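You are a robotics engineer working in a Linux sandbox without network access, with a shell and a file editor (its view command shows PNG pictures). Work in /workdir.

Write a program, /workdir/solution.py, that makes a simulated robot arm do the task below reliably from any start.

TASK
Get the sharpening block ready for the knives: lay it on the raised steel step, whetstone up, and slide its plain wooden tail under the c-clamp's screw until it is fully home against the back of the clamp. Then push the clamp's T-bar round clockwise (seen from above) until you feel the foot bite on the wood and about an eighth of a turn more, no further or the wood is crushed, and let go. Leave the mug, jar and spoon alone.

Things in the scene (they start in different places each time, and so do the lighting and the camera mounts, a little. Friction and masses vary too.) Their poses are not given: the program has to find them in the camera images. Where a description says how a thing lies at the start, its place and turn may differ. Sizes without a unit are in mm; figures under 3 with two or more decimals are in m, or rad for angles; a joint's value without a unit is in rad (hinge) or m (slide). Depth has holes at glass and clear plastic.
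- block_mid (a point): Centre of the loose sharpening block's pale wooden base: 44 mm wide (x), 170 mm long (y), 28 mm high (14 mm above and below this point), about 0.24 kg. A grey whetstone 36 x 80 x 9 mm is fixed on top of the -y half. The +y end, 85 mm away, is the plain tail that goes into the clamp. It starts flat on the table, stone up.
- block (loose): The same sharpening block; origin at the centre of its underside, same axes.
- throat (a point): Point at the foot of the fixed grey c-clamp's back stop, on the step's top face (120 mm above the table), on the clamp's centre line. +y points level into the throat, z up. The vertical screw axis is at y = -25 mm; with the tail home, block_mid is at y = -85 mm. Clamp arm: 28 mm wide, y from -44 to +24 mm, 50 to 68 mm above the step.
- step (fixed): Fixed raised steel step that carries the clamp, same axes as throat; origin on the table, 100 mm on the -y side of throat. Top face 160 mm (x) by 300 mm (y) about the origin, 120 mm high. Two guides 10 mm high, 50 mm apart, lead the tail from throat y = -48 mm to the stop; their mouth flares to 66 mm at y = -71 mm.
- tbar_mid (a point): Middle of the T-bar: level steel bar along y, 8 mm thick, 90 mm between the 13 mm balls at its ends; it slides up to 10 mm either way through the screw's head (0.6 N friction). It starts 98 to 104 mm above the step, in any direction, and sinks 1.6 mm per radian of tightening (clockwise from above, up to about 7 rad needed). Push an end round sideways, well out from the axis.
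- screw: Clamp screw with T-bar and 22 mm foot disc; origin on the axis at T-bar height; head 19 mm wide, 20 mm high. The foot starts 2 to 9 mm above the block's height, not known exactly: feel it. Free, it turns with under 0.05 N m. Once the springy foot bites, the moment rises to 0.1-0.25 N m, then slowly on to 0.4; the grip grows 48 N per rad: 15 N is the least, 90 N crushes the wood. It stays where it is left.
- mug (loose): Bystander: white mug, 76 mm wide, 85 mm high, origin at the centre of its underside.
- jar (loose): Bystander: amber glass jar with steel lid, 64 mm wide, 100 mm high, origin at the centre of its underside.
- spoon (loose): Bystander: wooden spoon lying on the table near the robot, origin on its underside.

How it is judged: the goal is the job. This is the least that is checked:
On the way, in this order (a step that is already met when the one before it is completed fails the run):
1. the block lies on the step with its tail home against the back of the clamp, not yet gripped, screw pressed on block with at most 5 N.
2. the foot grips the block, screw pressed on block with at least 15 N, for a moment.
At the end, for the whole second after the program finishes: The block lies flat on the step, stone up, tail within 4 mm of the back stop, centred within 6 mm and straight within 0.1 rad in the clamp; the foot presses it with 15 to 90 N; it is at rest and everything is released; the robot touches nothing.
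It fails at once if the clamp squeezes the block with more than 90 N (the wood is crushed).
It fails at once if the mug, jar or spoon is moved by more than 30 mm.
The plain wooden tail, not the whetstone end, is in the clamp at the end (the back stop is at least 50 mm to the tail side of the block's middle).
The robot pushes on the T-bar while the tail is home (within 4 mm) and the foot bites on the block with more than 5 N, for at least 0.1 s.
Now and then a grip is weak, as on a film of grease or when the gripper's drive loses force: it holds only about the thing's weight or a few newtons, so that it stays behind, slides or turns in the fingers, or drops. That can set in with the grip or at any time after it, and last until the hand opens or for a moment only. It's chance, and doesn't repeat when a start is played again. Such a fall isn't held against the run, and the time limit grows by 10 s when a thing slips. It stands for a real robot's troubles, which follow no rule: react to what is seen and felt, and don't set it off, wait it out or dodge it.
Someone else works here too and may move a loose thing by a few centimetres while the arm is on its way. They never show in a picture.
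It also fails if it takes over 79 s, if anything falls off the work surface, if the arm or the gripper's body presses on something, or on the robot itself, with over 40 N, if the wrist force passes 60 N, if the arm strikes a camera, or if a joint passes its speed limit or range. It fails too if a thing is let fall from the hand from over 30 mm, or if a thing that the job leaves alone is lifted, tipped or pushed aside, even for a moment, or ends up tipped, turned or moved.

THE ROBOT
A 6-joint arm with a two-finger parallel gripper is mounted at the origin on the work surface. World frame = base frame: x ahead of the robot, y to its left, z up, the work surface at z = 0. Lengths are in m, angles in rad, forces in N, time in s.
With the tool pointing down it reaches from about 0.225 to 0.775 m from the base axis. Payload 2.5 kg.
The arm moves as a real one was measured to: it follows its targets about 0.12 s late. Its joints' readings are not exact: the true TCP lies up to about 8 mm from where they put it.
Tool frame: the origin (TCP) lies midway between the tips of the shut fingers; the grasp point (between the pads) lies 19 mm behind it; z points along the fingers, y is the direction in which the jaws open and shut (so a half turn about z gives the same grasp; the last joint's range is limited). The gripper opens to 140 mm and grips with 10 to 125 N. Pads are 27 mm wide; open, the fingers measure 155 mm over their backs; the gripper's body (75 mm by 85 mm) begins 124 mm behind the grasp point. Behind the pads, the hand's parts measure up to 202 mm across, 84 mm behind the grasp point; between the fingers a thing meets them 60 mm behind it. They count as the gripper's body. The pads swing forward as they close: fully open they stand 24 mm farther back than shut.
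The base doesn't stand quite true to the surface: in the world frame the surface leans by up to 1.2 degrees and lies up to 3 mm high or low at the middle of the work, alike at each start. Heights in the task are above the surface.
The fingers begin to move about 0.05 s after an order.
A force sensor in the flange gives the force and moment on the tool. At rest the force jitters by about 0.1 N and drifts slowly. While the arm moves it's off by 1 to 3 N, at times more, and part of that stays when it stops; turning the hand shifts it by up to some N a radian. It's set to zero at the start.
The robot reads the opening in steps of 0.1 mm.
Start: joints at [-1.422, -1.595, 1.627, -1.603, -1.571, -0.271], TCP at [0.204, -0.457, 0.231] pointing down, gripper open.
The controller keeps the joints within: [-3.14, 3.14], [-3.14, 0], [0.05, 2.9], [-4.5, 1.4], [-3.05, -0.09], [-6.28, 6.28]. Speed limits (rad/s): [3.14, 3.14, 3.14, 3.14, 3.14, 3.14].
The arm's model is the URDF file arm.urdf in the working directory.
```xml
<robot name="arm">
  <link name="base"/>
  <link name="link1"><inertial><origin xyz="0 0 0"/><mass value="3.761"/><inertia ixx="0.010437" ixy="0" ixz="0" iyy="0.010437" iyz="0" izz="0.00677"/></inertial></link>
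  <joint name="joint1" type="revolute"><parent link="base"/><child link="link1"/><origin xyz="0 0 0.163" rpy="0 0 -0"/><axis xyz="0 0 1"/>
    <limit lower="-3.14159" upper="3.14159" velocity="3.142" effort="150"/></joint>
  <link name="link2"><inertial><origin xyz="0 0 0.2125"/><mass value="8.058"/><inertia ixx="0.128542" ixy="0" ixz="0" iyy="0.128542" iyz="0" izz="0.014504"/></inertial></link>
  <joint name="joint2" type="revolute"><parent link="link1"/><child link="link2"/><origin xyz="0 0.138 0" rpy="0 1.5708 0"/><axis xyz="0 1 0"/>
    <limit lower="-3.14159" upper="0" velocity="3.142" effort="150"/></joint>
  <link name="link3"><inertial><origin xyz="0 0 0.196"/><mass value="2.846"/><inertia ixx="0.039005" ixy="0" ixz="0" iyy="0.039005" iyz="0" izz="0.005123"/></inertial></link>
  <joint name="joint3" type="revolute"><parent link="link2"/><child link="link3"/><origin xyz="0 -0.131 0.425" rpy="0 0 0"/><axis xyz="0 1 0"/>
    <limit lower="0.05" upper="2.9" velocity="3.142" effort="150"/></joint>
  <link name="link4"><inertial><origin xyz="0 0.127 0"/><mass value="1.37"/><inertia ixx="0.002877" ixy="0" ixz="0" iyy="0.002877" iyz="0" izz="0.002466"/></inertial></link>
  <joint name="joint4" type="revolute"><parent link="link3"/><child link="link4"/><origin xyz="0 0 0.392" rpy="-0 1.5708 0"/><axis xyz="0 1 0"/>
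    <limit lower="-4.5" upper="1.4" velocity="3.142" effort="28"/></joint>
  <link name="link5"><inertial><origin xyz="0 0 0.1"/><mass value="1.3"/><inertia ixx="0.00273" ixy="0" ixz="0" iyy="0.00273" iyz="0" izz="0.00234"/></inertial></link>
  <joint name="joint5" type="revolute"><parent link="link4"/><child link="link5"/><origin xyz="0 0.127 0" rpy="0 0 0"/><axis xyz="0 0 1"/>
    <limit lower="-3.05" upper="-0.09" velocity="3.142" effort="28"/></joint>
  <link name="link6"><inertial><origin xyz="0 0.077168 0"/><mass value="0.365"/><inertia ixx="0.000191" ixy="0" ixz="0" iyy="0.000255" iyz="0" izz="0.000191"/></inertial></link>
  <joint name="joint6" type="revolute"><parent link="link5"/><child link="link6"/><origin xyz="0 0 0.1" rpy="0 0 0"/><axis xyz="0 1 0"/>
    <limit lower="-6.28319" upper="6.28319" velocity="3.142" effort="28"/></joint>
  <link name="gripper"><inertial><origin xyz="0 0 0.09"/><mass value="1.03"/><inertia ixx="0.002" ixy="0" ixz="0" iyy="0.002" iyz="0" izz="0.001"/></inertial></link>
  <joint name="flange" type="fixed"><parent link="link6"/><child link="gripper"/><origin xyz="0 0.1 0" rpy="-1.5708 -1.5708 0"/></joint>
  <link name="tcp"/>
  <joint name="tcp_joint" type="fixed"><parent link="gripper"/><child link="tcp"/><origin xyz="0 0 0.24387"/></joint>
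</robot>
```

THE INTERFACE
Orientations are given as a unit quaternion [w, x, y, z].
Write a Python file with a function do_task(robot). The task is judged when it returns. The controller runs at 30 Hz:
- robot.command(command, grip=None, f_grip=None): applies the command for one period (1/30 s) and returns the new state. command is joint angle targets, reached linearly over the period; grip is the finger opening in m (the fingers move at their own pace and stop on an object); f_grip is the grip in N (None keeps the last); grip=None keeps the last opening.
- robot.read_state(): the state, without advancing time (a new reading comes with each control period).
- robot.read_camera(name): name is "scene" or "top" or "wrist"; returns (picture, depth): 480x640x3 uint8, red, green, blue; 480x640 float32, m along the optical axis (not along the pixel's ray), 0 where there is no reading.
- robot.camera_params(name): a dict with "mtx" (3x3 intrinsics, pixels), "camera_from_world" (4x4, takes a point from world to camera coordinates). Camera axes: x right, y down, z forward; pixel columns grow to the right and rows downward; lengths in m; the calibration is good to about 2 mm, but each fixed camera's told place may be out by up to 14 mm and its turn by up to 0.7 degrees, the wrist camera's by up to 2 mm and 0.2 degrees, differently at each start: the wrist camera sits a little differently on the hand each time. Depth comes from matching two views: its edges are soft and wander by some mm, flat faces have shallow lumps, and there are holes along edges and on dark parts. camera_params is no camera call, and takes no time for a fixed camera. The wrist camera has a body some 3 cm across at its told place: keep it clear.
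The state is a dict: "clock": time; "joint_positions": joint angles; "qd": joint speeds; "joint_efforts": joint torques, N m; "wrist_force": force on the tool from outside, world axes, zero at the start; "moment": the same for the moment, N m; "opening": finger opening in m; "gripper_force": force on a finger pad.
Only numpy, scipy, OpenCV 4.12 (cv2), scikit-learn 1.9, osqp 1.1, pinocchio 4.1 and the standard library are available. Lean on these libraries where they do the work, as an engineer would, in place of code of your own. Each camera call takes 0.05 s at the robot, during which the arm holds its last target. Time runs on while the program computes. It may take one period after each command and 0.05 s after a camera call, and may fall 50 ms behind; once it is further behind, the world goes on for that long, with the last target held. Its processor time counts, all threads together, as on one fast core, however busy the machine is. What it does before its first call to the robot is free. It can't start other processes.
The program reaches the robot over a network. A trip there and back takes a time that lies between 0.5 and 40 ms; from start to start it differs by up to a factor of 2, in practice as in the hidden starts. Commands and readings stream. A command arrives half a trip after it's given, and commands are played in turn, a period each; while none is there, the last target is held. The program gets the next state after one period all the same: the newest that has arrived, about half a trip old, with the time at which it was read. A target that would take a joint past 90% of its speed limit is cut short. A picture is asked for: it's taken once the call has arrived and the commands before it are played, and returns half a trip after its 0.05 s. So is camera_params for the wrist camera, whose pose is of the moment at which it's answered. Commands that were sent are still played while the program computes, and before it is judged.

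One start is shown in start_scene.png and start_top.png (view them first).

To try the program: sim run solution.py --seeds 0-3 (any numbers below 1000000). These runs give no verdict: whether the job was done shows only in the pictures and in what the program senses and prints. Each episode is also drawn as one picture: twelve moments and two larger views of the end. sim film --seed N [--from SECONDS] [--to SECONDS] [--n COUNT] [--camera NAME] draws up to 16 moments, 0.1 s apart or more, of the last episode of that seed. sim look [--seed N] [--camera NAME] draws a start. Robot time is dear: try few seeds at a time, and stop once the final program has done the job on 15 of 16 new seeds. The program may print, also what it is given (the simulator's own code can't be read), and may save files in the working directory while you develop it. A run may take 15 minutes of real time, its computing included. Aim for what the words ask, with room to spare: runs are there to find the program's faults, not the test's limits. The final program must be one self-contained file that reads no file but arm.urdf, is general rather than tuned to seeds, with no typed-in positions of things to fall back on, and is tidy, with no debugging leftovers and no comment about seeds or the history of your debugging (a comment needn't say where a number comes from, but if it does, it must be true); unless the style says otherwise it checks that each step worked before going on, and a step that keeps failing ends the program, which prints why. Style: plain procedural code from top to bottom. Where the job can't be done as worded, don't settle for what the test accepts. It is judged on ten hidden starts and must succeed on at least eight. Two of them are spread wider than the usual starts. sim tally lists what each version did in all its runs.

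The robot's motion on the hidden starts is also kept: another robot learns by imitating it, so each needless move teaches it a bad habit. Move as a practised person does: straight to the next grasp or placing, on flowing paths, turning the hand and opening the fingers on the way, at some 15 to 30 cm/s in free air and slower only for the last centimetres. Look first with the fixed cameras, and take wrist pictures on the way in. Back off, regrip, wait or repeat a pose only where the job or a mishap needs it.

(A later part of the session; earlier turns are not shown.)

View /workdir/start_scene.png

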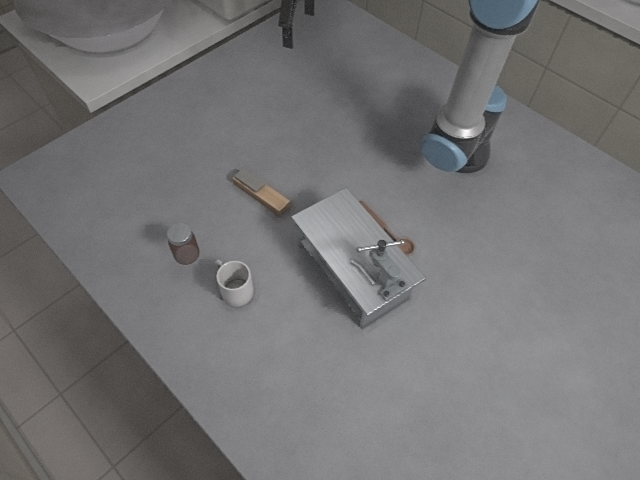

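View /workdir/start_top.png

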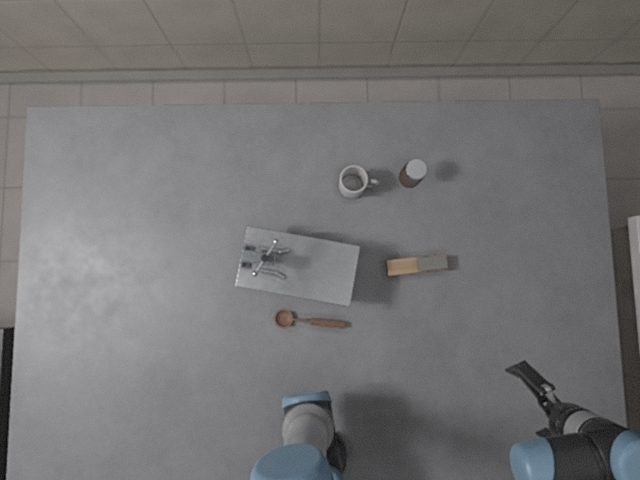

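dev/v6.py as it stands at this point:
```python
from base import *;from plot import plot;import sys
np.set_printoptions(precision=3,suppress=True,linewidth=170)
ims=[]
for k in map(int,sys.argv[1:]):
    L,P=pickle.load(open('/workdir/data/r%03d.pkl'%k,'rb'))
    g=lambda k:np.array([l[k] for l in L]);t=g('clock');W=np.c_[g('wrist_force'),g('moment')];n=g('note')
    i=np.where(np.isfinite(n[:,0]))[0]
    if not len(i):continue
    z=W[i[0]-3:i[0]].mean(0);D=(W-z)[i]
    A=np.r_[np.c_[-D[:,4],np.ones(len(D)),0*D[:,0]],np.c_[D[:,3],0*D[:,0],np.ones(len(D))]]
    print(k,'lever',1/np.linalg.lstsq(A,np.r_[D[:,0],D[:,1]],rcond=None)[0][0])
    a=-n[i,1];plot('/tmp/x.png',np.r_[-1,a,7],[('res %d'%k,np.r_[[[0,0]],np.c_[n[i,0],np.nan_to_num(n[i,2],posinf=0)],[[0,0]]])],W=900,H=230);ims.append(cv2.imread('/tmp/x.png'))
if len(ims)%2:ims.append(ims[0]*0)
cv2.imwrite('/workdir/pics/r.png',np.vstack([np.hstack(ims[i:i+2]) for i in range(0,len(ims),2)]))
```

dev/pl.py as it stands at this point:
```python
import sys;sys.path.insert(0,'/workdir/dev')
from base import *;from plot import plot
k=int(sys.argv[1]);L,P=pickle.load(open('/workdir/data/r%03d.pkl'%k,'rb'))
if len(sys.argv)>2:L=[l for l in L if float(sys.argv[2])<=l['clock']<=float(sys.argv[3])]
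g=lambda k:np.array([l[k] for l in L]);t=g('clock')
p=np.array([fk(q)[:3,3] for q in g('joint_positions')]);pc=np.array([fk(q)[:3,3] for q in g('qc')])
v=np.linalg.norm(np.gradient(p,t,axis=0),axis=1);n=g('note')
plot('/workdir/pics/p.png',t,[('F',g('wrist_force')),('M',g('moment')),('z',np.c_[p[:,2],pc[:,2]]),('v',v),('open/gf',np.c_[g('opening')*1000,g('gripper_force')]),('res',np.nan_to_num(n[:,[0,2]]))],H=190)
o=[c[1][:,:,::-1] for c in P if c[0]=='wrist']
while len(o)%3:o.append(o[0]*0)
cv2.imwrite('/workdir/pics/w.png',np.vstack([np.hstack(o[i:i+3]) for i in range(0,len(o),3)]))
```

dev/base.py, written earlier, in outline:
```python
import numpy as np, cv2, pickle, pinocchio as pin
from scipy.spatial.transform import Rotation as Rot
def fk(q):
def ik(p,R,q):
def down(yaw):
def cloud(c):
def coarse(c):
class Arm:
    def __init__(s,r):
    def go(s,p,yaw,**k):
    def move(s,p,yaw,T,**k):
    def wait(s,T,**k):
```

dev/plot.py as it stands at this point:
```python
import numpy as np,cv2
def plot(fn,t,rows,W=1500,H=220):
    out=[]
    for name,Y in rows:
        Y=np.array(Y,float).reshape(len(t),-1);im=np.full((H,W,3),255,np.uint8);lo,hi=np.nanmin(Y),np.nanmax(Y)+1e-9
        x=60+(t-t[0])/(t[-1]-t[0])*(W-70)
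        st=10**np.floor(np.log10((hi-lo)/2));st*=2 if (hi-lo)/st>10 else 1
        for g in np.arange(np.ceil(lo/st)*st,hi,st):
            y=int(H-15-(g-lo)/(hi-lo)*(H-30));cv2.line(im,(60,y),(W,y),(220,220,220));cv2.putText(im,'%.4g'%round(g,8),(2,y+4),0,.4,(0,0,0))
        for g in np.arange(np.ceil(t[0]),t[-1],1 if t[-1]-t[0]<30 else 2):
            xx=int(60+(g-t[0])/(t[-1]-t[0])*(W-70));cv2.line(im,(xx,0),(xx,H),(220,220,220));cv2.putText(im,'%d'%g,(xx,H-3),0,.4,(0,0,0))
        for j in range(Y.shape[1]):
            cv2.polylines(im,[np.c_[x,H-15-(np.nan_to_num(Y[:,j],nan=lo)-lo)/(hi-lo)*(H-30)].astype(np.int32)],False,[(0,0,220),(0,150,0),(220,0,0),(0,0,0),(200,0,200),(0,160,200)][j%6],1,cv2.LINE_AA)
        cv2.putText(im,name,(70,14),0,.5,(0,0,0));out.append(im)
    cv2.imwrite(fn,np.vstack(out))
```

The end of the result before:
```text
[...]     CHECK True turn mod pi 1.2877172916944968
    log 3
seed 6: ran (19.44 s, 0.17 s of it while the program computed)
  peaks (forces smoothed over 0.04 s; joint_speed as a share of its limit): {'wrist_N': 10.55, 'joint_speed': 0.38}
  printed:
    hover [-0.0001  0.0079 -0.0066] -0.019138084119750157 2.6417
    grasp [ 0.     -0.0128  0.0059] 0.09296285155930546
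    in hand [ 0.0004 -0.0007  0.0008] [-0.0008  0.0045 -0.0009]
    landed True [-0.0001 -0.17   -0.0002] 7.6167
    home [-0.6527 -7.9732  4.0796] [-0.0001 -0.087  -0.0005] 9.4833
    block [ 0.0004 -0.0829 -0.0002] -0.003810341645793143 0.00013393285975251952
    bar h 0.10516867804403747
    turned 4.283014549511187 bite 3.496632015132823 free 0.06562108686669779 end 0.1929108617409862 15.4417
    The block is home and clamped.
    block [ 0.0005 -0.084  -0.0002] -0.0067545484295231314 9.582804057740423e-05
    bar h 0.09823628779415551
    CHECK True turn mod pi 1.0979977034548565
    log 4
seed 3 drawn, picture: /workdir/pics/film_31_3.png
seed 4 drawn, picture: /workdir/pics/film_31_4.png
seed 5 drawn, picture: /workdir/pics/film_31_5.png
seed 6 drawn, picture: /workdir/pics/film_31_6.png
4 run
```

```bash
cd /workdir/dev; python3 v6.py 3 4 5; python3 pl.py 6
```

View /workdir/pics/r.png

View /workdir/pics/w.png

```text
3 lever 0.2950575859271242
4 lever 0.28276164245080676
5 lever 0.3123884491275474
```

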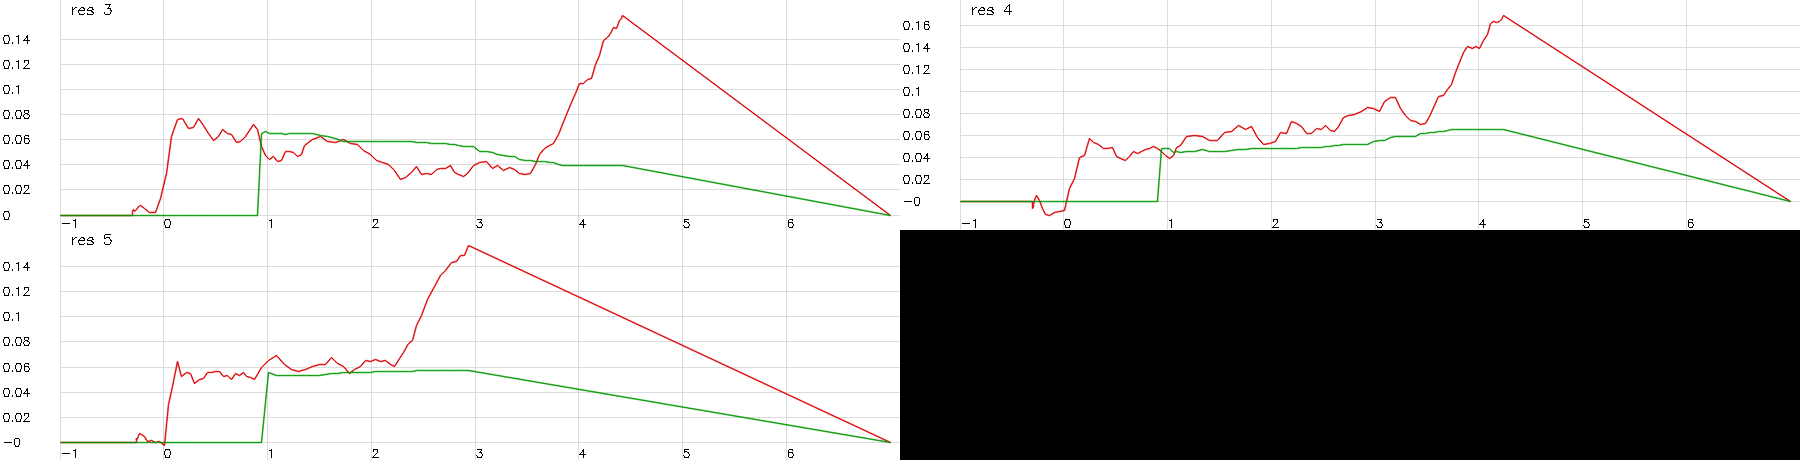

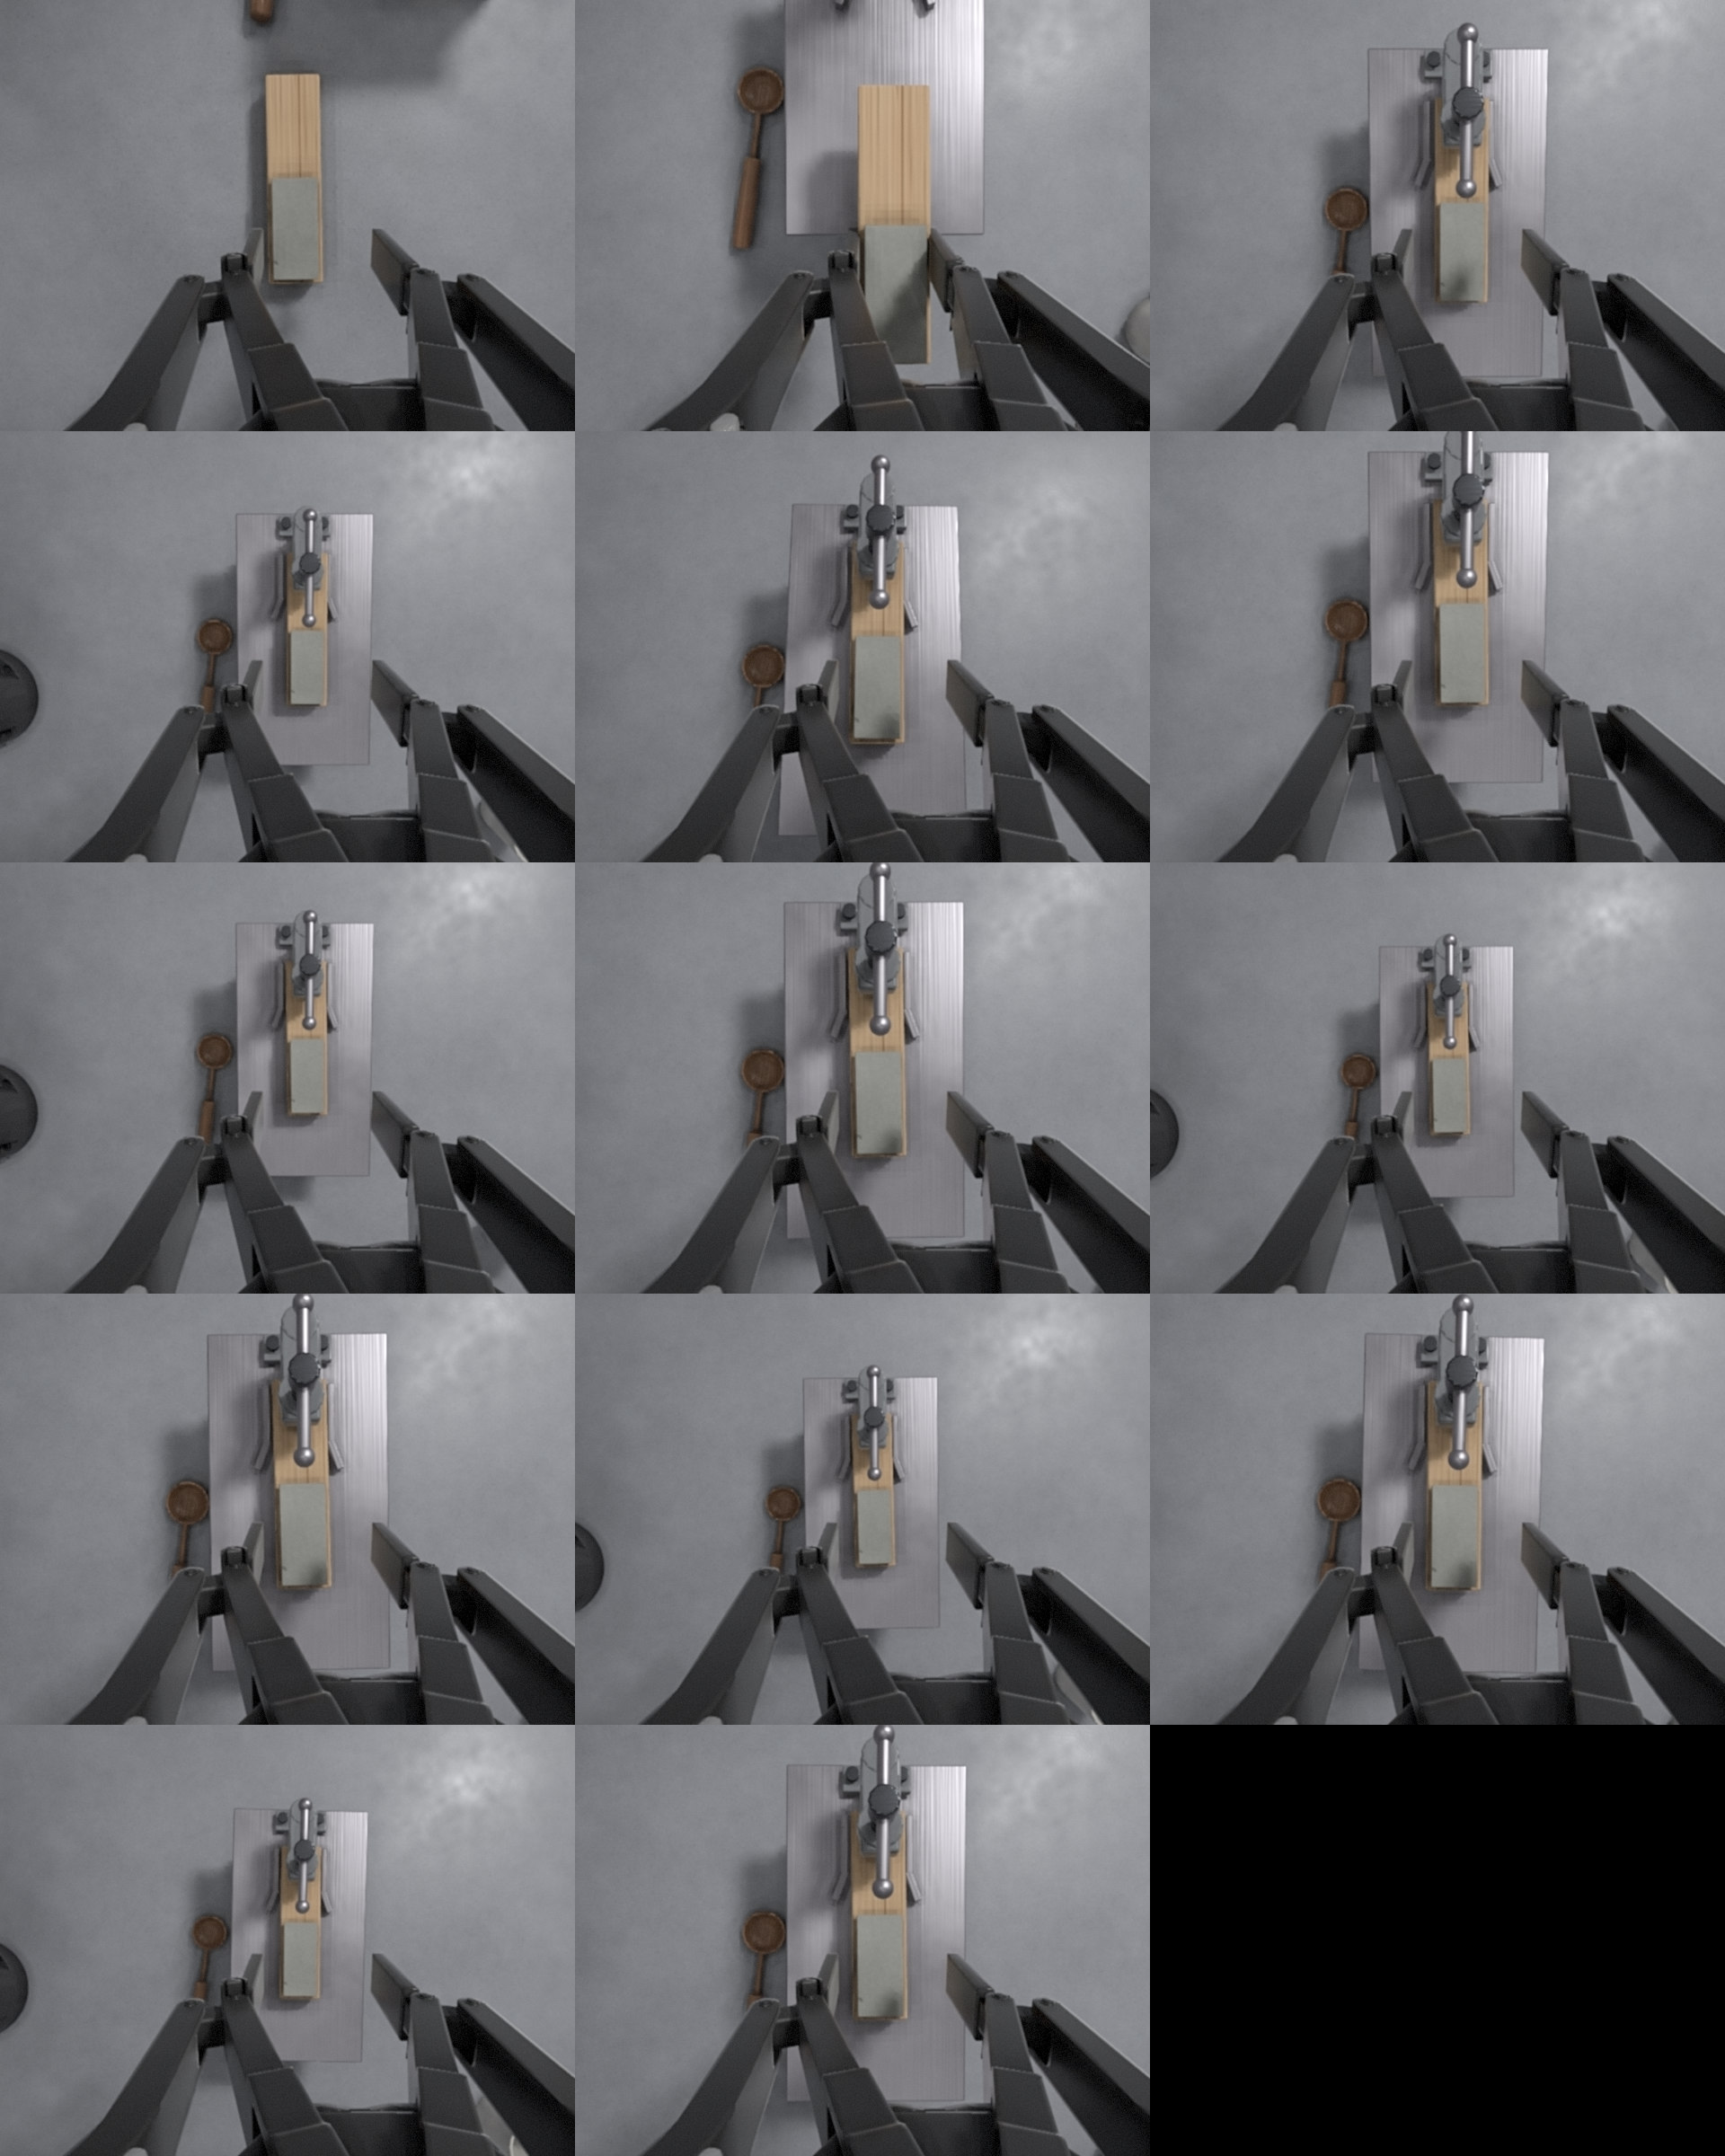

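```bash
cd /workdir/dev; cat > v7.py <<'E'
from base import *;from plot import plot;import sys
ims=[]
for k in map(int,sys.argv[1:]):
    L,P=pickle.load(open('/workdir/data/r%03d.pkl'%k,'rb'))
    g=lambda k:np.array([l[k] for l in L]);t=g('clock');W=np.c_[g('wrist_force'),g('moment')];n=g('note')
    i=np.where(np.isfinite(n[:,0]))[0];i=i[:np.argmin(n[i,1])]
    z=W[i[0]-3:i[0]].mean(0);D=(W-z)[i]
    pc=np.array([fk(q)[:3,3] for q in g('qc')[i]]);c=np.linalg.lstsq(np.c_[2*pc[:,:2],np.ones(len(pc))],(pc[:,:2]**2).sum(1),rcond=None)[0][:2]
    Ts=[fk(q) for q in g('joint_positions')[i]];p=np.array([T[:2,3] for T in Ts])-c;Rt=Ts[0][:2,:2]
    Fv=np.c_[-D[:,4],D[:,3]]/.325
    tang=p[:,0]*Fv[:,1]-p[:,1]*Fv[:,0]
    phi=np.unwrap(np.arctan2(p[:,1],p[:,0]));b=phi-.45
    for _ in range(6):
        nn=np.c_[np.sin(b),-np.cos(b)];nl=nn@Rt;cor=np.sign(nl)*[.0135,.0075];b=phi-np.arcsin(((cor*nl).sum(1)+.004)/np.linalg.norm(p,axis=1))
    cw=cor@Rt.T;mz=cw[:,0]*Fv[:,1]-cw[:,1]*Fv[:,0]
    plot('/tmp/x.png',-n[i,1],[('%d red: sensor Mz based, green: corner model, blue: Mz, black: model Mz'%k,np.c_[tang+D[:,5],tang+mz,D[:,5],mz])],W=900,H=330);ims.append(cv2.imread('/tmp/x.png'))
if len(ims)%2:ims.append(ims[0]*0)
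cv2.imwrite('/workdir/pics/r.png',np.vstack([np.hstack(ims[i:i+2]) for i in range(0,len(ims),2)]))
E
python3 v7.py 1 2 3 4 5
```

View /workdir/pics/r.png

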